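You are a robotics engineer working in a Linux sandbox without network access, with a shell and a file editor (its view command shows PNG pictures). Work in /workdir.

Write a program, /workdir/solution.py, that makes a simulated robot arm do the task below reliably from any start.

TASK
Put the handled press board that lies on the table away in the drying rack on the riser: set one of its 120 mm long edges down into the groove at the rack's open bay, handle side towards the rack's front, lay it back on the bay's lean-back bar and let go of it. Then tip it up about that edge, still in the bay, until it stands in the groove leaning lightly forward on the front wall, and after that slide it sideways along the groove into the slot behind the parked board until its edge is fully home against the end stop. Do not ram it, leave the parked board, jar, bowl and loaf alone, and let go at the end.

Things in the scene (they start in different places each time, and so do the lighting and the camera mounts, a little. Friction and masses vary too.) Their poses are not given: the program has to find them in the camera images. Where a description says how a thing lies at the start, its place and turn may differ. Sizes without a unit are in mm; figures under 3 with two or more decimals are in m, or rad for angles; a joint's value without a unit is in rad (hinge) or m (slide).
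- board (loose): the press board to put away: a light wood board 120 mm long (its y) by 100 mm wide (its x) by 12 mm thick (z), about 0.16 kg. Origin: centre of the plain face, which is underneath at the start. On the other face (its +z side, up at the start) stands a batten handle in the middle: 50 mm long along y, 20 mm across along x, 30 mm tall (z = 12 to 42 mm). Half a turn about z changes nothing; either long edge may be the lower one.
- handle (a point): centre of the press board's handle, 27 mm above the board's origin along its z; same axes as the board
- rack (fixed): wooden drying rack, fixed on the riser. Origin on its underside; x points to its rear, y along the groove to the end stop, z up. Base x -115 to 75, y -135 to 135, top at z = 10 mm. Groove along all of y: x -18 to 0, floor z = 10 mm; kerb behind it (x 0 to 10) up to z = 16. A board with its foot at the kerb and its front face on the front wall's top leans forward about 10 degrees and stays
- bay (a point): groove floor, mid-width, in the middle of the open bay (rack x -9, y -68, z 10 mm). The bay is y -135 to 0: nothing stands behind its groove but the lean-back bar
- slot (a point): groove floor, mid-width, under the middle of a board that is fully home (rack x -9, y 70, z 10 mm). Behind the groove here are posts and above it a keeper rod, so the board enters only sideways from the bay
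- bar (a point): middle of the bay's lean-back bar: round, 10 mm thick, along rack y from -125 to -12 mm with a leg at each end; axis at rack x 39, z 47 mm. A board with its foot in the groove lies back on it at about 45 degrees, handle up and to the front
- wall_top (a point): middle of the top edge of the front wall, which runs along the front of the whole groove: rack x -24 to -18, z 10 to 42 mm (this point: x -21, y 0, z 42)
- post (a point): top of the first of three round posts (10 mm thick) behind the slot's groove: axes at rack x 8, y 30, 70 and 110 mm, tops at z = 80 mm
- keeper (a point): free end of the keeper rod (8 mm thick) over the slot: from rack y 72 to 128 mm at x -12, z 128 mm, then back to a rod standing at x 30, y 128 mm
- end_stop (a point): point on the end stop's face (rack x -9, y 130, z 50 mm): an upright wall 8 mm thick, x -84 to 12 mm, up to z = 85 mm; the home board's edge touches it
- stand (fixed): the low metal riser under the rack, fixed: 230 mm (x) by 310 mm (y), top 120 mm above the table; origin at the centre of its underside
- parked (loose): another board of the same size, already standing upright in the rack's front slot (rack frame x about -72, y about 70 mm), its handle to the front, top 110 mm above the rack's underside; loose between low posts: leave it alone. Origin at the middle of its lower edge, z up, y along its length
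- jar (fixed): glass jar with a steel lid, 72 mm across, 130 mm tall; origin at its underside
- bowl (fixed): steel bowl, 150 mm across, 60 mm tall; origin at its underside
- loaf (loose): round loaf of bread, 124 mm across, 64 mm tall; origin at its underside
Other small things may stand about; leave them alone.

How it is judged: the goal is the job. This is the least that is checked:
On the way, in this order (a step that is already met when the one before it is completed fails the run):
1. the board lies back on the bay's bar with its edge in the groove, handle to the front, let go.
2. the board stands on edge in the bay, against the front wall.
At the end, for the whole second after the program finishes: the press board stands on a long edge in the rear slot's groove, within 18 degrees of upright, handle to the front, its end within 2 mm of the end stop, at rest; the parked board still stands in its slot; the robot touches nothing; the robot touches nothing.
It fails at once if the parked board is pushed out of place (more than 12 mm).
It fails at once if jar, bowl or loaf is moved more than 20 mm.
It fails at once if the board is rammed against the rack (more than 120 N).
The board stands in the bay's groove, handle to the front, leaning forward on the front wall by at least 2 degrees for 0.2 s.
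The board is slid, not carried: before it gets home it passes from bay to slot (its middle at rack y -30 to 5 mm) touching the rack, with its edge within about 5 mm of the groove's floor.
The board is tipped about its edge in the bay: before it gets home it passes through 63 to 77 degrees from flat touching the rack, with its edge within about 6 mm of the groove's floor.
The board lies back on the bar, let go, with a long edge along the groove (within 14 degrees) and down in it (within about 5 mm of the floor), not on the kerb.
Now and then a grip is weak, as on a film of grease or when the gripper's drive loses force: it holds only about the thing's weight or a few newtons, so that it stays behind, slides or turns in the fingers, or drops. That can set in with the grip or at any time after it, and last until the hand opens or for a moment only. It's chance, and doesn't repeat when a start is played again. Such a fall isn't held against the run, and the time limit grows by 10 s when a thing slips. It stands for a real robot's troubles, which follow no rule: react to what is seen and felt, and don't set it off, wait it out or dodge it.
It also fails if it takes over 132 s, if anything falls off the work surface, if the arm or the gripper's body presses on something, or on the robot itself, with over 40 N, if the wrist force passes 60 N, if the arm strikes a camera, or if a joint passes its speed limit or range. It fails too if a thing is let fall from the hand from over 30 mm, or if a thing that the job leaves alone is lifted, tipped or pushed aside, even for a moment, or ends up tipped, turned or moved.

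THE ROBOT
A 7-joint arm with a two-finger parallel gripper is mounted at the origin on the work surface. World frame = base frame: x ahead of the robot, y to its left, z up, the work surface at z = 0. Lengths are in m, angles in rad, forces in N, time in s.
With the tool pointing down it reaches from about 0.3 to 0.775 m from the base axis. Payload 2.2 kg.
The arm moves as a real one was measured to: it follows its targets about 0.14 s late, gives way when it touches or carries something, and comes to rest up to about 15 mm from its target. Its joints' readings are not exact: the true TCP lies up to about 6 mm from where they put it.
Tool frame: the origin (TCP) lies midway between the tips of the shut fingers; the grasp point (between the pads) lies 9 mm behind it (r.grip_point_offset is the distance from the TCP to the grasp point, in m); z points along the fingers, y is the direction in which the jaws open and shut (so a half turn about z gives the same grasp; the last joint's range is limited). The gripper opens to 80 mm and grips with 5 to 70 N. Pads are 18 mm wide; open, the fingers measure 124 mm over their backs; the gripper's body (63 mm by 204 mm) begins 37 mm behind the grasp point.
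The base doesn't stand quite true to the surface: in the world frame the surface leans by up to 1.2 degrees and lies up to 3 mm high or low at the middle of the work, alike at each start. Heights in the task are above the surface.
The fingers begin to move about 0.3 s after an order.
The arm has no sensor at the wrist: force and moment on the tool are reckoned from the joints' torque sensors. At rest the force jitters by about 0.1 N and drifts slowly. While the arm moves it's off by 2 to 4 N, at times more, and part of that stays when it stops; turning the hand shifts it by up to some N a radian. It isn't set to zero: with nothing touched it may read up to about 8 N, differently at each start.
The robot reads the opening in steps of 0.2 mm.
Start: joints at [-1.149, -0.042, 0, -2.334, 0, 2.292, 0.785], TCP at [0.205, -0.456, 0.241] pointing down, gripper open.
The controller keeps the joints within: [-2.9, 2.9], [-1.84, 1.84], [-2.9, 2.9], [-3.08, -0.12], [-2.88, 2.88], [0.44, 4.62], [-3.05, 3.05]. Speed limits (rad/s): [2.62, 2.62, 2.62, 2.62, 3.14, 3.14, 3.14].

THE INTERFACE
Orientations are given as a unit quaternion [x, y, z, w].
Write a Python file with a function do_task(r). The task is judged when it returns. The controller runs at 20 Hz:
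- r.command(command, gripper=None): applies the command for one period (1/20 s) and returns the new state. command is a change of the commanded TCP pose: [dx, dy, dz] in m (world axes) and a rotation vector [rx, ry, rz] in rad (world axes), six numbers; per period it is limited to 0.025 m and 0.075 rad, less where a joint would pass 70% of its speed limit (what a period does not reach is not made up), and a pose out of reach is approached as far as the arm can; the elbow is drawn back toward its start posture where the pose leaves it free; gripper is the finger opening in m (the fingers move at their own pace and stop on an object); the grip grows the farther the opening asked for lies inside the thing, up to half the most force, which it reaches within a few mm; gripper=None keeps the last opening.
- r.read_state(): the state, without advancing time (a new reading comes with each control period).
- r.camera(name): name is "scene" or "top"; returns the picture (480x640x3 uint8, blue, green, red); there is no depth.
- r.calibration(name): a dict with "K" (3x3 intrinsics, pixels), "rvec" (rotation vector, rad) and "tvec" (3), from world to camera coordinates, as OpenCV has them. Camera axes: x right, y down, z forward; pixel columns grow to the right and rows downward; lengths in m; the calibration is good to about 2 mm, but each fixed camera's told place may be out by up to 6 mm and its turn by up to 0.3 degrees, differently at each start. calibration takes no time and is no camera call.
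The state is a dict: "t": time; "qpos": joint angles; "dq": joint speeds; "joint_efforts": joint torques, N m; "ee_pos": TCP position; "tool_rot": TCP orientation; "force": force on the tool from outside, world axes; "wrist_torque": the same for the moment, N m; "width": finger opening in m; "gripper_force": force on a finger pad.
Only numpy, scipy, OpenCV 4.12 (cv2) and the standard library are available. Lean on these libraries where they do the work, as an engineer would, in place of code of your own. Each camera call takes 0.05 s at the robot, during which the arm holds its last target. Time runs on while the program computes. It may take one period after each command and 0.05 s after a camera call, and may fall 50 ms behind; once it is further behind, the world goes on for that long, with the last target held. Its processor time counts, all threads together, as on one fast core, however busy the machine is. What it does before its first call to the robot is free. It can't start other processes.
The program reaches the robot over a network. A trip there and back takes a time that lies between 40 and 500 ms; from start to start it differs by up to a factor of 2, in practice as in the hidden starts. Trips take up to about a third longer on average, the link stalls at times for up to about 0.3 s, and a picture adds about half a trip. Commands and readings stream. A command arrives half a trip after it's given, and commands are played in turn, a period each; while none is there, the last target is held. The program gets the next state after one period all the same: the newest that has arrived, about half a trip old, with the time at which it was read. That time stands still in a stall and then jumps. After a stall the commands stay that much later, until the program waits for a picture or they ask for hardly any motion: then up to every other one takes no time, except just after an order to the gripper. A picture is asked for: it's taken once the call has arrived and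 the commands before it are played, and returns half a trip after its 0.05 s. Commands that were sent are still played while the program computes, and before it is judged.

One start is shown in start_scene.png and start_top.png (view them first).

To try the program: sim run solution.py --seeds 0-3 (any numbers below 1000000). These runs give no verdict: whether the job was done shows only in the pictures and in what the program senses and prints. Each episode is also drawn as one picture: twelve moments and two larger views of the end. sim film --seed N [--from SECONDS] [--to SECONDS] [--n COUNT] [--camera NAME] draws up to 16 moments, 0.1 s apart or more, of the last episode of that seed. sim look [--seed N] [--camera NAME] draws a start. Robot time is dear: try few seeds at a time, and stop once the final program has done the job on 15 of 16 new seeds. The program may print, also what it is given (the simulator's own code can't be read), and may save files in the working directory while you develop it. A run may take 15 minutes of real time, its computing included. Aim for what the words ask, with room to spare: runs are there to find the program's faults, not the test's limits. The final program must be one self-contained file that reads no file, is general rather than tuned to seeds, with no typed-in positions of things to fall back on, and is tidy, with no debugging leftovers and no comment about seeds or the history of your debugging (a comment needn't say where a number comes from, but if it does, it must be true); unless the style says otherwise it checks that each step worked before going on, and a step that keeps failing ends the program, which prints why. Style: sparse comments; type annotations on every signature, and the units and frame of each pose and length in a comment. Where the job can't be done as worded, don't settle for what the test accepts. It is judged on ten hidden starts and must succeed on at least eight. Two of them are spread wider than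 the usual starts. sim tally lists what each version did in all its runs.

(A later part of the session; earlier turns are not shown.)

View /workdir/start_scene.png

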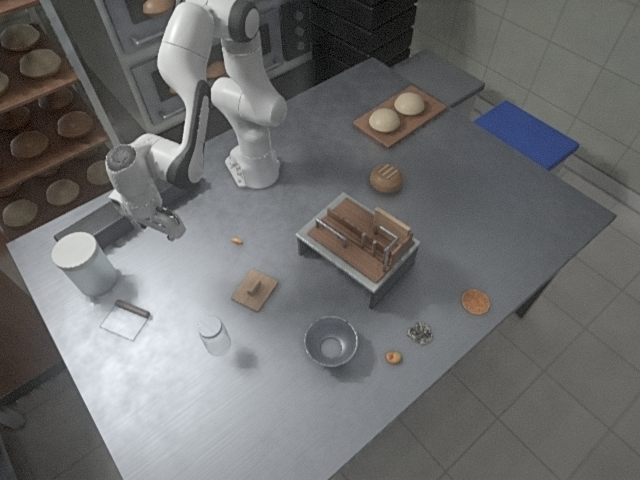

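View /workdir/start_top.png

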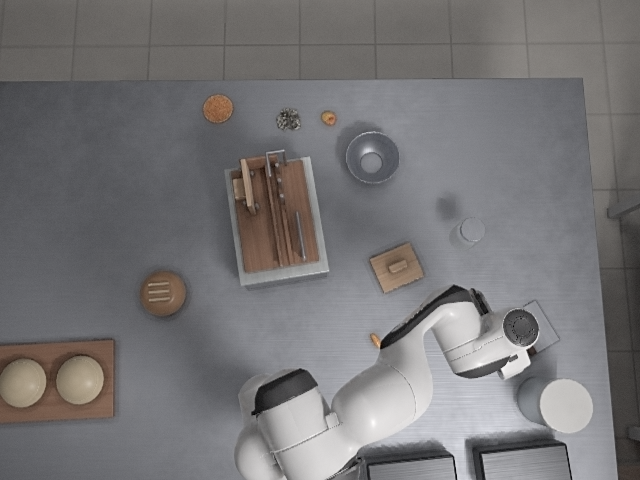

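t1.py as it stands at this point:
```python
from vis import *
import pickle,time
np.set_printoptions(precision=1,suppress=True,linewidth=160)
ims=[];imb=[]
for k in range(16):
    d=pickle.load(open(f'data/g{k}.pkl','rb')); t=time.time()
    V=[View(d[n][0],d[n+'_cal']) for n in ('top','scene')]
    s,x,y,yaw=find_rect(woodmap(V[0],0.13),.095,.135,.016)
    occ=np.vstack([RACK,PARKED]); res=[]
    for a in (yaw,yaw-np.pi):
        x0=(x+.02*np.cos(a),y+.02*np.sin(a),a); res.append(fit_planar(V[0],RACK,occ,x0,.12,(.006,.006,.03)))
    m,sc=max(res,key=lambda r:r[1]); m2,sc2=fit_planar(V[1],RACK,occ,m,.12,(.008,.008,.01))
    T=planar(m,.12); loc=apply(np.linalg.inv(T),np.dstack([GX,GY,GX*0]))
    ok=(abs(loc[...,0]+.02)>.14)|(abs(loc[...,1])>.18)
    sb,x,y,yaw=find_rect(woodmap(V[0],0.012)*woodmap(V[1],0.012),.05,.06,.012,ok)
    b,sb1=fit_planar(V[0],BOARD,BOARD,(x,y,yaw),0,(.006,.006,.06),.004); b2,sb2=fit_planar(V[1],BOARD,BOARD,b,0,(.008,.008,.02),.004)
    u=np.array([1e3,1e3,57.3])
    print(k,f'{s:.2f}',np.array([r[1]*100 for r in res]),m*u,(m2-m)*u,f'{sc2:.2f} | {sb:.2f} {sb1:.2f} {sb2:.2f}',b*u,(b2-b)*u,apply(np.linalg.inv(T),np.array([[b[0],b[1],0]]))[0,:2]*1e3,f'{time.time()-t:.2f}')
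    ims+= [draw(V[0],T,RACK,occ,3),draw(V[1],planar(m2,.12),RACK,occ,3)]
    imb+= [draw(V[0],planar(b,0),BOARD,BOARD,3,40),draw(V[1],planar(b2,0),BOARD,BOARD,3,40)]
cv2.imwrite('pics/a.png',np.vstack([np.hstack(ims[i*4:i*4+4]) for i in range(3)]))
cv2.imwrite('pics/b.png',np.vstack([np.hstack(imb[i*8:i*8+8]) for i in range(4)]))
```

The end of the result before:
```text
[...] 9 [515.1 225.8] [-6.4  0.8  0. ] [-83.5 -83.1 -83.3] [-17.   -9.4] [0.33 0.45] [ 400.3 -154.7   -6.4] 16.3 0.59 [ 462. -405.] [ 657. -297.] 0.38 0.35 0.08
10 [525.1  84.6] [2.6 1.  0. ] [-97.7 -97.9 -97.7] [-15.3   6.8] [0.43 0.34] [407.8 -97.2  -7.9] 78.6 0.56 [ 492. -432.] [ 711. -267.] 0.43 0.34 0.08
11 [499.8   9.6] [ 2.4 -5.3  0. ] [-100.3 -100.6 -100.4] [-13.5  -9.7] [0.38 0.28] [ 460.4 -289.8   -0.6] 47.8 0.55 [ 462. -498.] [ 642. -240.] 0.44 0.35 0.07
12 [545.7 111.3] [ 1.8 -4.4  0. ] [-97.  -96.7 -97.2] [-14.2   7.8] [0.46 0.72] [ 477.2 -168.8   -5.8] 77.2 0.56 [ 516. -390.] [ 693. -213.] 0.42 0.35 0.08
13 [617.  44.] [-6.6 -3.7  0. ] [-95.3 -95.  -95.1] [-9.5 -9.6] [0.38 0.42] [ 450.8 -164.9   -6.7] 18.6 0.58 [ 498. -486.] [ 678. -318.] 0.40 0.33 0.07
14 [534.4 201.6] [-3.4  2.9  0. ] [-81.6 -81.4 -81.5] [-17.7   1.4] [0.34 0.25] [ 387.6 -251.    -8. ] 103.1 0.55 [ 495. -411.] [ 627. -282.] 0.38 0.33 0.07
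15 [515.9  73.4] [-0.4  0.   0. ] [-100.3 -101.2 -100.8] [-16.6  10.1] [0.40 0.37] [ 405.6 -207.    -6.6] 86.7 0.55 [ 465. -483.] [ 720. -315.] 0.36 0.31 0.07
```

```bash
cd /workdir; sed -i '/global DBG/d' part1.py; cat > part2.py <<'E'


# ---------------------------------------------------------------- free space


class Terrain:
    """Height map of everything but the board, grown by a series of margins."""

    MARGINS = np.arange(9) * CELL  # m

    def __init__(self, views: Sequence[View], rack: Array, riser: Array, board: Array) -> None:
        self.table = board[2, 3]  # m, world z
        open_table = beside(riser, RISER[0], 0.03) & beside(board, BOARD[0], 0.015)
        bowl = find_rim(views, 0.075, self.table + 0.060, open_table)
        from_bowl = np.linalg.norm(GRID - bowl, axis=-1)
        jar = find_rim(views, 0.035, self.table + 0.128, open_table & (from_bowl > 0.1))
        coloured = ((views[0].flatten(views[0].wood, self.table + 0.02) > 0.6) & open_table).astype(np.uint8)
        small = cv2.morphologyEx(coloured, cv2.MORPH_OPEN, self.disc(CELL))
        bulky = cv2.morphologyEx(coloured, cv2.MORPH_OPEN, self.disc(0.048))
        layers = [(small > 0, self.table + 0.025), (bulky > 0, self.table + 0.064),
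                  (from_bowl < 0.077, self.table + 0.060),
                  (np.linalg.norm(GRID - jar, axis=-1) < 0.038, self.table + 0.130)]
        for frame, model in ((riser, RISER), (rack, np.vstack([RACK, PARKED, RODS]))):
            layers += [(~beside(frame, box, 0), frame[2, 3] + box[1, 2]) for box in model]
        heights = np.max([np.where(cells, z, -1.0) for cells, z in layers], axis=0).astype(np.float32)
        self.grown = np.array([cv2.dilate(heights, self.disc(margin)) + margin for margin in self.MARGINS])

    @staticmethod
    def disc(radius: float) -> Array:
        """Round kernel of this radius (m) on GRID."""
        return cv2.getStructuringElement(cv2.MORPH_ELLIPSE, (2 * round(radius / CELL) + 1,) * 2)

    def depths(self, points: Array) -> Array:
        """Per margin, how far (m) the deepest of the world points (m) lies in the grown map."""
        cells = np.clip(np.rint((points[..., :2] - GRID[0, 0]) / CELL).astype(int), 0, np.array(GRID.shape[:2]) - 1)
        return (self.grown[:, cells[..., 0], cells[..., 1]] - points[..., 2]).max(-1)

    def clearance(self, points: Array) -> Array:
        """Free distance (m) round the world points (m), up to the widest margin; negative if there is none."""
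        return ((self.depths(points) < 0).sum(0) - 1) * CELL


HAND_POINTS = edge_samples(HAND[:3], 0.012)[0]  # m, tool frame; the fingers stay over the board
BOARD_POINTS = edge_samples(BOARD[:1], 0.01)[0]  # m, board frame


# ---------------------------------------------------------------- arm

PERIOD = 0.05  # s
MID_TURN = np.pi / 4  # rad: tool yaw less its bearing from the base, with the last joint at mid range
LEVER = np.array([1, 1, 1, 0.3, 0.3, 0.3])  # weighs rad against m in a coordinate vector


def wrist_turn(tool: Array) -> float:
    """About how far (rad) the last joint is from mid range at this tool pose."""
    return coordinates(tool)[5] - np.arctan2(tool[1, 3], tool[0, 3]) - MID_TURN


def coordinates(tool: Array) -> Array:
    """World x, y, z (m), lean about x and y, and yaw (rad) of a tool pose; yaw follows the last joint."""
    lean = Rotation.align_vectors(tool[:3, 2], (0, 0, -1))[0]
    x_axis = lean.inv().apply(tool[:3, 0])
    centre = np.arctan2(tool[1, 3], tool[0, 3]) + MID_TURN
    yaw = centre + (np.arctan2(x_axis[1], x_axis[0]) - centre + np.pi) % (2 * np.pi) - np.pi
    return np.array([*tool[:3, 3], *lean.as_rotvec()[:2], yaw])


def from_coordinates(vector: Array) -> Array:
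    return tool_pose(vector[:3], vector[5], (*vector[3:5], 0))


def reachable(tool: Array) -> bool:
    """Whether the elbow and the last joint keep clear of their limits at this tool pose."""
    flange = tool[:3, 3] - 0.219 * tool[:3, 2]  # m, world: the last joint's axis at the height of the wrist
    outward = np.append(flange[:2], 0)
    outward -= (outward @ tool[:3, 2]) * tool[:3, 2]
    from_shoulder = np.linalg.norm(flange - 0.088 * outward / np.linalg.norm(outward) - (0, 0, 0.333))
    return 0.24 < from_shoulder < 0.69 and abs(wrist_turn(tool)) < 2.7 and tool[2, 2] < -0.6


class Arm:
    """Follows paths, trimming away the sag and friction of the arm, and stops on surprises."""

    def __init__(self, robot: Any) -> None:
        self.robot = robot
        self.state = robot.read_state()
        self.offset = np.zeros(3)  # m, world: where the cameras put the TCP less where the joints put it
        self.sent = self.tool  # last commanded pose, without the offset
        self.target = coordinates(self.tool)
        self.trim = np.zeros(6)
        self.targets = deque([self.target] * 18, maxlen=18)
        self.states = deque([self.state] * 6, maxlen=6)
        self.idle_force = self.state["force"]
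        self.held_width: float | None = None  # m

    @property
    def tool(self) -> Array:
        """Measured tool pose."""
        return pose(self.state["ee_pos"] + self.offset, Rotation.from_quat(self.state["tool_rot"]).as_rotvec())

    def correct(self, shift: Array) -> None:
        """Take the TCP to be `shift` (m, world) from where it was thought to be; the arm stays put."""
        self.offset = self.offset + shift
        self.target = self.target + np.append(shift, (0, 0, 0))
        self.targets.extend([self.target] * len(self.targets))

    def step(self, target: Array, jaws: float | None = None, trimmed: Array = np.eye(6)) -> None:
        """One period towards the coordinates `target`; `trimmed` projects the error that is trimmed away."""
        self.target = target
        self.targets.append(target)
        # The reading answers a target of 0.45 to 0.85 s ago; lag along the path is no error.
        past = np.array(self.targets)[:9]
        errors = past - coordinates(self.tool)
        if np.linalg.norm((past[-1] - past[0]) * LEVER) < 0.05:
            error = errors[np.linalg.norm(errors * LEVER, axis=1).argmin()]
            self.trim = np.clip(self.trim + 0.9 * PERIOD * trimmed @ error, -0.025 / LEVER, 0.025 / LEVER)
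        wanted = pose(-self.offset) @ from_coordinates(target + self.trim)
        shift = wanted[:3, 3] - self.sent[:3, 3]
        turn = Rotation.from_matrix(wanted[:3, :3] @ self.sent[:3, :3].T).as_rotvec()
        shift *= min(1, 0.024 / (np.linalg.norm(shift) + 1e-12))
        self.sent = pose(self.sent[:3, 3] + shift, turn) @ pose(-self.sent[:3, 3]) @ self.sent
        self.state = self.robot.command(np.append(shift, turn), jaws)
        self.states.append(self.state)
        if self.held_width is not None and self.state["width"] < self.held_width - 0.008:
            self.held_width = None
            raise Setback("the board slipped out of the fingers")

    def load(self) -> float:
        """Size (N) of the force on the tool."""
        return float(np.linalg.norm(self.state["force"] - self.idle_force))

    def speed(self) -> Array:
        """TCP velocity (m/s, world) over the last few readings."""
        first, last = self.states[0], self.states[-1]
        return (last["ee_pos"] - first["ee_pos"]) / max(last["t"] - first["t"], PERIOD)

    def move(self, *tools: Array, speed: float = 0.3, jaws: float | None = None) -> None:
        """Run through the tool poses at `speed` (m/s), rounding the corners; `jaws` is an opening (m)."""
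        knots = np.array([self.target, *map(coordinates, tools)])
        times = np.append(0, np.cumsum(np.linalg.norm(np.diff(knots, axis=0) * LEVER, axis=1) / speed + 1e-6))
        blend = 3 + 2 * round(speed / 0.1)  # periods
        ticks = np.arange(-(blend // 2), times[-1] / PERIOD + blend // 2 + 1) * PERIOD
        path = np.column_stack([np.interp(ticks, times, column) for column in knots.T])
        limit = max(self.load(), 10) + 12  # N
        for target in uniform_filter1d(path, blend, axis=0, mode="nearest"):
            self.step(target, jaws)
            jaws = None
            if self.load() > limit:
                self.step(coordinates(self.tool))
                raise Setback("the hand met something in its way")

    def wait(self, seconds: float, jaws: float | None = None) -> None:
        """Hold the command as it is; `jaws` is an opening (m)."""
        for tick in range(round(seconds / PERIOD)):
            self.step(self.target, None if tick else jaws, np.zeros((6, 6)))

    def settle(self, tolerance: float, patience: float = 2.5) -> None:
        """Trim until the tool rests within `tolerance` (m) of its target, for at most `patience` (s)."""
        for _ in range(round(patience / PERIOD)):
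            self.step(self.target)
            error = np.linalg.norm((coordinates(self.tool) - self.target) * LEVER)
            if error < tolerance and np.linalg.norm(self.speed()) < 0.008:
                return

    def probe(self, travel: Array, speed: float, force: float = 5) -> bool:
        """Move by up to `travel` (m, world) at `speed` (m/s) until stopped by `force` (N); then ease off."""
        length = np.linalg.norm(travel)
        way = np.append(travel / length, (0, 0, 0))
        start, across = self.target, np.eye(6) - np.outer(way, way)
        before = np.mean([state["force"] for state in self.states], axis=0)
        for tick in range(1, round((length / speed + 1) / PERIOD)):
            self.step(start + way * min(tick * PERIOD * speed, length), trimmed=across)
            resistance = (before - self.state["force"]) @ way[:3]
            if resistance > force + 8 or (resistance > force and abs(self.speed() @ way[:3]) < 0.25 * speed):
                self.target = self.target + way * ((coordinates(self.tool) - self.target) @ way)
                self.targets.extend([self.target] * len(self.targets))
                return True
        return False

    def work_jaws(self, opening: float) -> float:
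        """Ask for this opening (m), wait until the fingers have stopped, and return their opening (m)."""
        self.held_width = None
        before = self.state["width"]
        self.wait(0.5, opening)
        for _ in range(round(3 / PERIOD)):
            self.wait(PERIOD)
            first, last = self.states[0], self.states[-1]
            arrived = abs(last["width"] - opening) < 0.002
            stopped = abs(last["width"] - first["width"]) < 3e-4 and last["t"] > first["t"] + 0.15
            if arrived or (stopped and abs(last["width"] - before) > 0.002):
                break
        return self.state["width"]


# ---------------------------------------------------------------- the job

GRIP_LEAN = np.radians(30)  # hand against the board's normal: keeps its body off the parked board in the bay
ENTRY_PITCH = np.radians(50)  # rad from flat, while the edge goes into the groove
CRUISE_Z = 0.165  # m, rack frame: TCP height that clears everything
HALF_TURN = pose(rotvec=(0, 0, np.pi))


def in_groove(y: float, pitch: float) -> Array:
    """Pose, rack frame, of a board at y (m) that stands on the groove's floor and touches the front wall."""
    if pitch <= np.pi / 2:
        return on_foot(WALL_BACK_X + BOARD_THICKNESS * np.sin(pitch), y, FLOOR_Z, pitch)
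    lean = pitch - np.pi / 2
    front = WALL_BACK_X + (WALL_TOP_Z - FLOOR_Z) * np.tan(lean)
    return on_foot(front + BOARD_THICKNESS * np.cos(lean), y, FLOOR_Z + BOARD_THICKNESS * np.sin(lean), pitch)


def pitch_of(board: Array) -> float:
    """Angle (rad) from flat of a board pose in the rack frame; 90 degrees is upright, handle to the front."""
    return float(np.arctan2(-board[0, 2], board[2, 2]))


@dataclass
class Grasp:
    """A way to hold the handle."""

    grip: Array  # tool pose in the board frame
    width: float  # m between the pads
    fits_bay: bool


def grasps() -> list[Grasp]:
    """Grasps with the fingertips down on the plate: by the handle's ends, or across it."""
    found = []
    options = [(0, lean) for lean in (GRIP_LEAN, 0)] + [(np.pi / 2, np.radians(a)) for a in (-40, -25, 0, 25, 40)]
    for (turn, lean), flip in itertools.product(options, (0, np.pi)):
        tip = (-FINGER_HALF_WIDTH * np.sin(lean), 0, BOARD_THICKNESS + FINGER_HALF_WIDTH * abs(np.sin(lean)))
        grip = pose(rotvec=(0, 0, turn)) @ tool_pose(tip, flip, (0, lean, 0))
        found.append(Grasp(grip, HANDLE_WIDTH if turn else HANDLE_LENGTH, not turn and lean > 0))
    return found


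class Job:
    """What is known of the scene, and the steps of the task."""

    def __init__(self, robot: Any) -> None:
        self.robot, self.arm = robot, Arm(robot)
        self.out_of_view = self.arm.tool
        self.background: list[View | None] = [None, None]
        self.calibrations = [robot.calibration(name) for name in ("top", "scene")]
        self.cameras = [np.linalg.inv(pose(c["tvec"], c["rvec"])) for c in self.calibrations]
        views = self.look()
        self.rack, shifts = find_rack(*views)
        for camera, shift in zip(self.cameras, shifts):
            camera[:3, 3] += shift
        self.to_rack = np.linalg.inv(self.rack)
        self.riser = find_riser(views, self.rack)
        self.board, match = find_on_table(views, self.riser)
        if match < 0.35:
            raise Failure("the board is not to be seen on the table")
        self.terrain = Terrain(views, self.rack, self.riser, self.board)
        self.background = views

    # Seeing

    def look(self) -> list[View]:
        images = [self.robot.camera(name) for name in ("top", "scene")]
        return [View(image, calibration["K"], camera, background) for image, calibration, camera, background
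                in zip(images, self.calibrations, self.cameras, self.background)]

    def screens(self) -> list[tuple[Array, Array]]:
        return [(self.rack, np.vstack([RACK, PARKED])), (self.arm.tool, HAND)]

    def fit_near(self, views: Sequence[View], board: Array, spread: Vector) -> tuple[Array, float]:
        """Board pose within `spread` (m and rad, its own axes, about its handle) of `board`, and the match."""
        handle = pose(BOARD[1].mean(0))

        def place(rows: Array) -> Array:
            return board @ handle @ poses(rows) @ np.linalg.inv(handle)

        best, match = fit(views, BOARD, place, np.zeros(6), spread, self.screens(), rounds=25)
        return place(best[None])[0], match

    def fit_in_groove(self, views: Sequence[View], y: float, pitch: float) -> tuple[Array, float]:
        """Pose of a board with its edge in the groove near rack y (m) and this pitch, and the match."""
        def place(rows: Array) -> Array:
            return self.rack @ np.array([pose((slack, 0, 0)) @ in_groove(*row) for *row, slack in rows])

        best, match = fit(views, BOARD, place, (y, pitch, 0.001), (0.03, 0.2, 0.002), self.screens(), rounds=14)
        return place(best[None])[0], match

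    def find_board(self) -> None:
        """Look where the board is now, first where it was left."""
        views = self.look()
        expected = self.to_rack @ self.board
        self.board, match = self.fit_in_groove(views, expected[1, 3], pitch_of(expected))
        free, free_match = self.fit_near(views, self.board, (0.012, 0.012, 0.012, 0.1, 0.1, 0.1))
        print("LOOK", show(self.to_rack @ self.board), round(match, 2), show(self.to_rack @ free), round(free_match, 2))

    # Moving

    def over_rack(self, x: float, y: float, z: float, across: bool = False, lean: Vector = (0, 0, 0)) -> Array:
        """Tool pose at rack x, y, z (m), jaws along the groove or `across` it, leaning by `lean` (rad, rack)."""
        tool = self.rack @ tool_pose((x, y, z), across * np.pi / 2, lean)
        now = self.arm.target[5]
        return min((tool, tool @ HALF_TURN),
                   key=lambda t: abs(coordinates(t)[5] - now) + 0.5 * abs(wrist_turn(t)) + 9 * (abs(wrist_turn(t)) > 2.7))

    def cruising(self, tool: Array) -> Array:
        """`tool` raised to the height that clears everything."""
        return pose((0, 0, max(self.rack[2, 3] + CRUISE_Z - tool[2, 3], 0))) @ tool

    def fly(self, *tools: Array, jaws: float | None = None) -> None:
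        """Take the empty hand up, across, and down through the tool poses; `jaws` is an opening (m)."""
        self.arm.move(self.cruising(from_coordinates(self.arm.target)), self.cruising(tools[0]), *tools, jaws=jaws)

    def carry(self, grip: Array, *boards: Array) -> None:
        """Take the held board through the poses, raised only as far as things on the way require."""
        knots = [self.arm.target, *(coordinates(board @ grip) for board in boards)]
        points = np.vstack([HAND_POINTS, transform(np.linalg.inv(grip), BOARD_POINTS)])
        tools = np.array([from_coordinates(v) for a, b in zip(knots, knots[1:]) for v in np.linspace(a, b, 16)])
        tools[:, 2, 3] = 0
        height = max(self.terrain.depths(transform(tools, points))[-1].max(), self.arm.target[2] + 0.02)
        path = [from_coordinates(np.array([*knot[:2], max(knot[2], height), *knot[3:]])) for knot in knots]
        self.arm.move(*path, boards[-1] @ grip, speed=0.25)

    # Steps

    def touch_rack(self) -> None:
        """Feel the base and the front wall, to tie the arm's readings to the pictures."""
        x, y = -0.055, -0.110  # m, rack frame: open ground in front of the bay
        self.fly(self.over_rack(x, y, FLOOR_Z + 0.022), jaws=0.0)
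        self.arm.wait(0.4)
        if not self.arm.probe(np.array([0, 0, -0.045]), 0.018):
            raise Setback("the rack's base was not felt")
        self.arm.correct(self.rack[:3, 2] * (FLOOR_Z - (self.to_rack @ self.arm.tool)[2, 3]))
        self.arm.move(self.over_rack(x, y, FLOOR_Z + 0.022), speed=0.1)
        self.arm.wait(0.5)
        if not self.arm.probe(self.rack[:3, 0] * 0.06, 0.022):
            raise Setback("the front wall was not felt")
        contact = (self.to_rack @ self.arm.tool)[0, 3] + FINGER_HALF_WIDTH
        self.arm.correct(self.rack[:3, 0] * (WALL_FRONT_X - contact))
        print("TOUCH", self.to_rack[:3, :3] @ self.arm.offset * 1e3, show(self.to_rack @ self.arm.tool))
        self.arm.move(self.over_rack(x, y, FLOOR_Z + 0.03), speed=0.1)

    def choose_grasp(self, board: Array) -> tuple[Array, Grasp, float]:
        """The board's pose, maybe half turned, the best grasp there, and the hand's clearance (m)."""
        options = []
        for side, grasp in itertools.product((board, board @ HALF_TURN), grasps()):
            tool, in_bay = side @ grasp.grip, self.rack @ in_groove(BAY_Y, ENTRY_PITCH) @ grasp.grip
            if not reachable(tool) or (grasp.fits_bay and abs(wrist_turn(in_bay)) > 2.7):
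                continue
            room = float(self.terrain.clearance(transform(tool, HAND_POINTS)))
            turning = abs(wrist_turn(tool)) + grasp.fits_bay * 2 * abs(coordinates(in_bay)[5] - coordinates(tool)[5])
            options.append(((grasp.fits_bay and room > 0.011, room, grasp.fits_bay, -turning), side, grasp, room))
        if not options:
            raise Failure("the board's handle is out of reach")
        return max(options, key=lambda option: option[0])[1:]

    def pick_up(self) -> Grasp:
        """Grip the handle and bring the board out from under the riser, if it is."""
        self.board, grasp, room = self.choose_grasp(self.board)
        print("GRASP", show(self.board), grasp.width, grasp.fits_bay, room, self.arm.state["t"])
        if room < 0.005:
            raise Failure("there is no room for the hand at the board's handle")
        tool = self.board @ grasp.grip
        opening = grasp.width + 0.03
        self.fly(pose((0, 0, 0.04)) @ tool, jaws=opening)
        self.arm.settle(0.005, 1.5)
        self.arm.move(pose((0, 0, 0.012)) @ tool, speed=0.04)
        self.arm.probe(np.array([0, 0, -0.03]), 0.012, 4)
        print("DOWN", show(np.linalg.inv(tool) @ self.arm.tool), self.arm.state["t"])
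        if self.arm.tool[2, 3] > tool[2, 3] + 0.016:
            raise Setback("the fingers did not get down beside the handle")
        self.board = pose((0, 0, self.arm.tool[2, 3] - tool[2, 3])) @ self.board
        width = self.arm.work_jaws(0.0)
        print("GRIP", width, self.arm.state["gripper_force"], self.arm.state["t"])
        if abs(width - grasp.width) > 0.005:
            raise Setback("the fingers did not close on the handle")
        self.arm.held_width = width
        local = transform(np.linalg.inv(self.riser) @ self.board, BOARD_POINTS)  # m, riser frame
        near = local[abs(local[:, 1]) < RISER[0, 1, 1] + 0.015]
        overlap = RISER[0, 1, 0] + 0.015 - abs(near[:, 0]).min(initial=1)
        if overlap > 0 and local[:, 2].max() < 0 and abs(local[:, 0].mean()) > RISER[0, 1, 0]:
            away = self.riser[:3, 0] * overlap * np.sign(local[:, 0].mean())
            self.arm.move(pose(away + (0, 0, 0.01)) @ self.board @ grasp.grip, speed=0.05)
            self.arm.settle(0.005, 1.5)
        return grasp

    def free_spot(self) -> Array:
        """Pose for the board on the table, near where it is, with room all round for the hand."""
        radius = 0.125  # m
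        blocked = (self.terrain.grown[0] > -1) | (abs(np.linalg.norm(GRID, axis=-1) - 0.5) > 0.1)
        room = cv2.distanceTransform((self.terrain.grown[0] <= -1).astype(np.uint8), cv2.DIST_L2, 5) * CELL
        score = np.minimum(room, radius) - 0.1 * np.linalg.norm(GRID - self.board[:2, 3], axis=-1) - blocked
        spot = self.board.copy()
        spot[:2, 3] = GRID[np.unravel_index(score.argmax(), score.shape)]
        return spot

    def set_aside(self, grip: Array) -> None:
        """Put the held board down where it can be gripped for the bay."""
        spot = self.free_spot()
        self.carry(grip, pose((0, 0, 0.015)) @ spot)
        self.arm.wait(0.5)
        if not self.arm.probe(np.array([0, 0, -0.035]), 0.012):
            raise Setback("the table was not felt under the board")
        self.board = self.arm.tool @ np.linalg.inv(grip)
        self.arm.work_jaws(JAWS_OPEN)

    def check_grip(self, grip: Array) -> Array:
        """The tool's pose in the frame of the held board, as the cameras see it."""
        self.arm.settle(0.004, 1.5)
        views = self.look()
        self.arm.wait(PERIOD)
        tool = self.arm.tool
        expected = tool @ np.linalg.inv(grip)
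        seen, match = self.fit_near(views, expected, (0.013, 0.015, 0.007, 0.02, 0.12, 0.02))
        print("HELD", show(np.linalg.inv(expected) @ seen), round(match, 2), self.arm.state["t"])
        # The jaws centre the handle, so what is left along them is the arm's own error.
        self.arm.correct(tool[:3, 1] * ((seen - expected)[:3, 3] @ tool[:3, 1]))
        pitch = pitch_of(np.linalg.inv(expected) @ seen)
        slip = (np.linalg.inv(expected) @ seen)[:3, 3] * (1, 0, 1)
        return np.linalg.inv(pose(slip, (0, -pitch, 0))) @ grip

    def lay_in_bay(self) -> None:
        """Set the board's edge into the groove, lay it back on the bar and let go."""
        grasp = self.pick_up()
        if not grasp.fits_bay:
            self.set_aside(grasp.grip)
            grasp = self.pick_up()
        behind = self.rack @ pose((0.16, BAY_Y, 0.08))
        above = self.rack @ on_foot(-0.003, BAY_Y, 0.055, ENTRY_PITCH)
        self.carry(grasp.grip, behind, self.rack @ pose((0.03, BAY_Y, 0.085)), above)
        grip = self.check_grip(grasp.grip)
        self.arm.move(self.rack @ on_foot(-0.003, BAY_Y, 0.024, ENTRY_PITCH) @ grip, speed=0.03)
        self.arm.settle(0.0025, 1.5)
        print("PRE", show(self.to_rack @ self.arm.tool @ np.linalg.inv(grip)), self.arm.state["t"])
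        hit = self.arm.probe(self.rack[:3, :3] @ (-0.009, 0, -0.024), 0.01, 4)
        board = self.to_rack @ self.arm.tool @ np.linalg.inv(grip)
        print("FLOOR", hit, show(board), self.arm.state["t"])
        foot = (board @ pose((-BOARD_WIDTH / 2, 0, 0)))[:3, 3]
        self.board = self.rack @ on_foot(*foot, LYING_PITCH)
        self.arm.move(self.board @ grip, speed=0.04)
        self.arm.wait(0.3)
        self.arm.work_jaws(JAWS_OPEN)
        print("REL", show(self.to_rack @ self.arm.tool @ np.linalg.inv(grip)), self.arm.state["t"])
        self.fly(self.over_rack(-0.08, BAY_Y, CRUISE_Z))

    def behind_top_edge(self, y: float, pitch: float, gap: float = 0) -> Array:
        """Tool pose with the fingers' sides `gap` (m) behind the top edge of a board in the groove at rack y (m)."""
        overlap = 0.016  # m of finger below the edge
        board = in_groove(y, pitch)
        lean = (np.pi / 2 - pitch) / 2 if pitch < np.pi / 2 else 0
        contact = transform(board, np.array([[BOARD_WIDTH / 2, 0, 0]]))[0]
        contact[0] += overlap * np.tan(max(pitch - np.pi / 2, 0))
        tip = contact + Rotation.from_euler("y", lean).apply((FINGER_HALF_WIDTH + gap, 0, -overlap))
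        return self.over_rack(*tip, lean=(0, lean, 0))

    def tip_up(self) -> None:
        """Push the top edge from behind with both fingers until the board leans on the front wall."""
        board = self.to_rack @ self.board
        y, start = board[1, 3], pitch_of(board)
        ready = self.behind_top_edge(y, start, 0.014)
        self.fly(ready @ pose((0, 0, -0.04)), ready, jaws=0.045)
        self.arm.settle(0.005, 1.5)
        arc = [self.behind_top_edge(y, pitch) for pitch in np.linspace(start, np.pi / 2, 8)]
        self.arm.move(*arc, speed=0.045)
        self.arm.move(self.behind_top_edge(y, LEANING_PITCH), speed=0.015)
        self.arm.settle(0.002, 2)
        print("TIP", show(self.to_rack @ self.arm.tool), show(self.to_rack @ from_coordinates(self.arm.target)), self.to_rack[:3, :3] @ (self.arm.state["force"] - self.arm.idle_force), self.arm.state["t"])
        self.board = self.rack @ in_groove(y, LEANING_PITCH)
        self.arm.move(self.behind_top_edge(y, LEANING_PITCH, 0.02), speed=0.06)
        self.fly(self.cruising(self.at_board_end(y, 0.02)), jaws=0.004)

    def at_board_end(self, y: float, gap: float = 0) -> Array:
        """Tool pose with the fingertips `gap` (m) before the near end of a leaning board at rack y (m)."""
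        middle = transform(in_groove(y, LEANING_PITCH), np.array([[0.011, -BOARD_LENGTH / 2, BOARD_THICKNESS / 2]]))[0]
        return self.over_rack(*(middle + (0.001, -FINGER_HALF_WIDTH - gap, 0)), across=True, lean=(np.radians(8), 0, 0))

    def slide_home(self) -> None:
        """Push the board's near end along the groove until the end stop is felt."""
        y = (self.to_rack @ self.board)[1, 3]
        self.fly(self.at_board_end(y, 0.018), jaws=0.004)
        self.arm.settle(0.003, 2)
        along = self.rack[:3, 1]
        blocked = self.arm.probe(along * (HOME_Y - y + 0.008), 0.03, 9)
        print("SLIDE", blocked, show(self.to_rack @ self.arm.tool), self.arm.state["t"])
        blocked = blocked or self.arm.probe(along * 0.04, 0.012, 7)
        print("HOME", blocked, show(self.to_rack @ self.arm.tool), self.arm.state["t"])
        y = (self.to_rack @ self.arm.tool)[1, 3] + FINGER_HALF_WIDTH + BOARD_LENGTH / 2
        self.board = self.rack @ in_groove(y, LEANING_PITCH)
        self.arm.move(self.at_board_end(y, 0.025), speed=0.06)
        self.fly(self.over_rack(-0.05, -0.11, CRUISE_Z, across=True))


def show(T: Array) -> str:
    return f"[{T[0,3]*1e3:.1f} {T[1,3]*1e3:.1f} {T[2,3]*1e3:.1f} | pitch {np.degrees(pitch_of(T)):.1f} yaw {np.degrees(np.arctan2(-T[0,1],T[1,1])):.1f} roll {np.degrees(np.arcsin(T[2,1])):.1f}]"


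def do_task(r: Any) -> None:
    cv2.setNumThreads(1)
    job = Job(r)
    job.touch_rack()
    for step in (job.lay_in_bay, job.tip_up, job.slide_home):
        step()
        job.find_board()
E
cat > rec.py <<'E'


_inner = do_task
def do_task(r):
    import pickle, glob, traceback
    np.set_printoptions(precision=1, suppress=True)
    log={'steps':[],'images':[],'cal':{n:r.calibration(n) for n in ('top','scene')}}; box={}
    oi=Job.__init__
    def init(self,robot): box['job']=self; oi(self,robot)
    Job.__init__=init
    class W:
        grip_point_offset=r.grip_point_offset
        def read_state(s): return r.read_state()
        def calibration(s,n): return r.calibration(n)
        def command(s,c,g=None):
            st=r.command(c,g); a=box['job'].arm; log['steps'].append((st,a.target.copy(),a.trim.copy(),a.offset.copy(),g)); return st
        def camera(s,n):
            im=r.camera(n); j=box['job']; log['images'].append((n,im,r.read_state(),j.arm.offset.copy(),getattr(j,'board',None))); return im
    try: _inner(W())
    except Exception: print(traceback.format_exc())
    Job.__init__=oi
    log['rack']=getattr(box['job'],'rack',None)
    k=len(glob.glob('/workdir/data/r*.pkl')); print('log',k,'t',r.read_state()['t'])
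    pickle.dump(log,open(f'/workdir/data/r{k}.pkl','wb'))
E
cat > mk.sh <<'E'
cat part1.py part2.py > core.py; cat core.py rec.py > dev.py
E
sh mk.sh; cat > t4.py <<'E'
from core import *
import pickle,time
class R:
    def __init__(s,k): s.d=pickle.load(open(f'data/g{k}.pkl','rb'))
    def read_state(s): return s.d['state']
    def calibration(s,n): return s.d[n+'_cal']
    def camera(s,n): return s.d[n][0]
ims=[]
for k in range(16):
    t=time.time(); j=Job(R(k)); t1=time.time(); b,g,room=j.choose_grasp(j.board); t2=time.time(); sp=j.free_spot()
    print(k,show(b),g.width,g.fits_bay,room,np.round(coordinates(b@g.grip),2),round(wrist_turn(b@g.grip),2),sp[:2,3].round(2),j.choose_grasp(sp)[2],f'{t1-t:.2f} {t2-t1:.2f}')
    im=cv2.cvtColor(np.clip(j.terrain.grown[0]*700+70,0,255).astype(np.uint8),cv2.COLOR_GRAY2BGR)
    for P,c in((transform(b@g.grip,HAND_POINTS),(0,255,0)),(transform(b,BOARD_POINTS),(0,0,255)),(transform(sp,BOARD_POINTS),(255,0,0))):
        for p in ((P[:,:2]-GRID[0,0])/CELL).astype(int): im[p[0],p[1]]=c
    ims.append(im[::-1,::-1])
cv2.imwrite('pics/a.png',np.vstack([np.hstack(ims[i*4:i*4+4]) for i in range(4)]))
E
OMP_NUM_THREADS=1 python3 t4.py
```

View /workdir/pics/a.png

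```text
0 [459.7 -342.8 -11.2 | pitch -0.0 yaw 44.2 roll 0.0] 0.02 False 0.024 [ 0.46 -0.35  0.01 -0.5  -0.49 -0.8 ] -0.94 [ 0.44 -0.32] 0.012 0.84 0.01
1 [458.0 -276.0 -8.3 | pitch -0.0 yaw -147.2 roll 0.0] 0.05 True 0.024 [ 0.46 -0.27  0.01  0.28 -0.44  0.57] 0.32 [ 0.46 -0.28] 0.024 0.80 0.01
2 [550.0 -153.9 -0.4 | pitch -0.0 yaw -36.4 roll 0.0] 0.05 True -0.003 [ 0.55 -0.15  0.02  0.31  0.42 -0.64] -1.15 [ 0.47 -0.2 ] 0.024 0.83 0.01
3 [389.9 -180.8 -1.6 | pitch -0.0 yaw -36.0 roll 0.0] 0.05 True 0.024 [ 0.39 -0.18  0.01  0.31  0.42 -0.63] -0.98 [ 0.39 -0.18] 0.024 0.82 0.01
4 [439.9 -142.1 -4.0 | pitch -0.0 yaw -103.7 roll 0.0] 0.05 True 0.024 [ 0.44 -0.14  0.01  0.51 -0.12  1.33] 0.85 [ 0.44 -0.14] 0.024 0.82 0.01
5 [508.7 -293.3 -6.7 | pitch -0.0 yaw 18.9 roll 0.0] 0.05 True 0.015 [ 0.5  -0.29  0.01 -0.17  0.5   0.33] 0.07 [ 0.49 -0.28] 0.021 0.78 0.01
6 [385.7 -193.2 -4.2 | pitch -0.0 yaw -22.2 roll 0.0] 0.05 True 0.024 [ 0.38 -0.19  0.01  0.2   0.48 -0.39] -0.71 [ 0.39 -0.19] 0.024 0.82 0.01
7 [447.4 -278.6 3.2 | pitch -0.0 yaw -177.1 roll 0.0] 0.02 False 0.024 [ 0.45 -0.28  0.02  0.   -0.    1.62] 1.39 [ 0.44 -0.25] 0.021 0.77 0.01
8 [358.3 -288.8 -6.1 | pitch -0.0 yaw -161.2 roll 0.0] 0.05 True 0.024 [ 0.36 -0.29  0.01  0.17 -0.5   0.33] 0.21 [ 0.36 -0.29] 0.024 0.79 0.01
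9 [400.3 -154.7 -6.4 | pitch -0.0 yaw -163.7 roll 0.0] 0.05 True 0.024 [ 0.4  -0.15  0.01  0.15 -0.5   0.28] -0.14 [ 0.4  -0.16] 0.024 0.79 0.01
10 [407.8 -97.2 -7.9 | pitch -0.0 yaw -101.4 roll 0.0] 0.05 True 0.024 [ 0.41 -0.09  0.01  0.51 -0.1   1.37] 0.81 [ 0.4  -0.12] 0.024 0.81 0.01
11 [460.4 -289.8 -0.6 | pitch -0.0 yaw -132.3 roll 0.0] 0.05 True 0.024 [ 0.46 -0.29  0.02  0.39 -0.35  0.83] 0.6 [ 0.45 -0.3 ] 0.024 0.84 0.01
12 [477.2 -168.8 -5.8 | pitch -0.0 yaw -102.8 roll 0.0] 0.05 True 0.024 [ 0.48 -0.16  0.01  0.51 -0.12  1.35] 0.89 [ 0.48 -0.17] 0.024 0.83 0.01
13 [450.8 -164.9 -6.7 | pitch -0.0 yaw -161.4 roll 0.0] 0.05 True 0.024 [ 0.46 -0.16  0.01  0.17 -0.5   0.32] -0.12 [ 0.45 -0.17] 0.024 0.83 0.01
14 [387.6 -251.0 -8.0 | pitch -0.0 yaw 103.1 roll 0.0] 0.05 True 0.024 [ 0.39 -0.26  0.01 -0.51 -0.12 -1.34] -1.55 [ 0.39 -0.25] 0.024 0.85 0.01
15 [405.6 -207.0 -6.6 | pitch -0.0 yaw -93.3 roll 0.0] 0.05 True 0.024 [ 0.41 -0.2   0.01  0.52 -0.03  1.51] 1.19 [ 0.41 -0.21] 0.024 0.82 0.01
```

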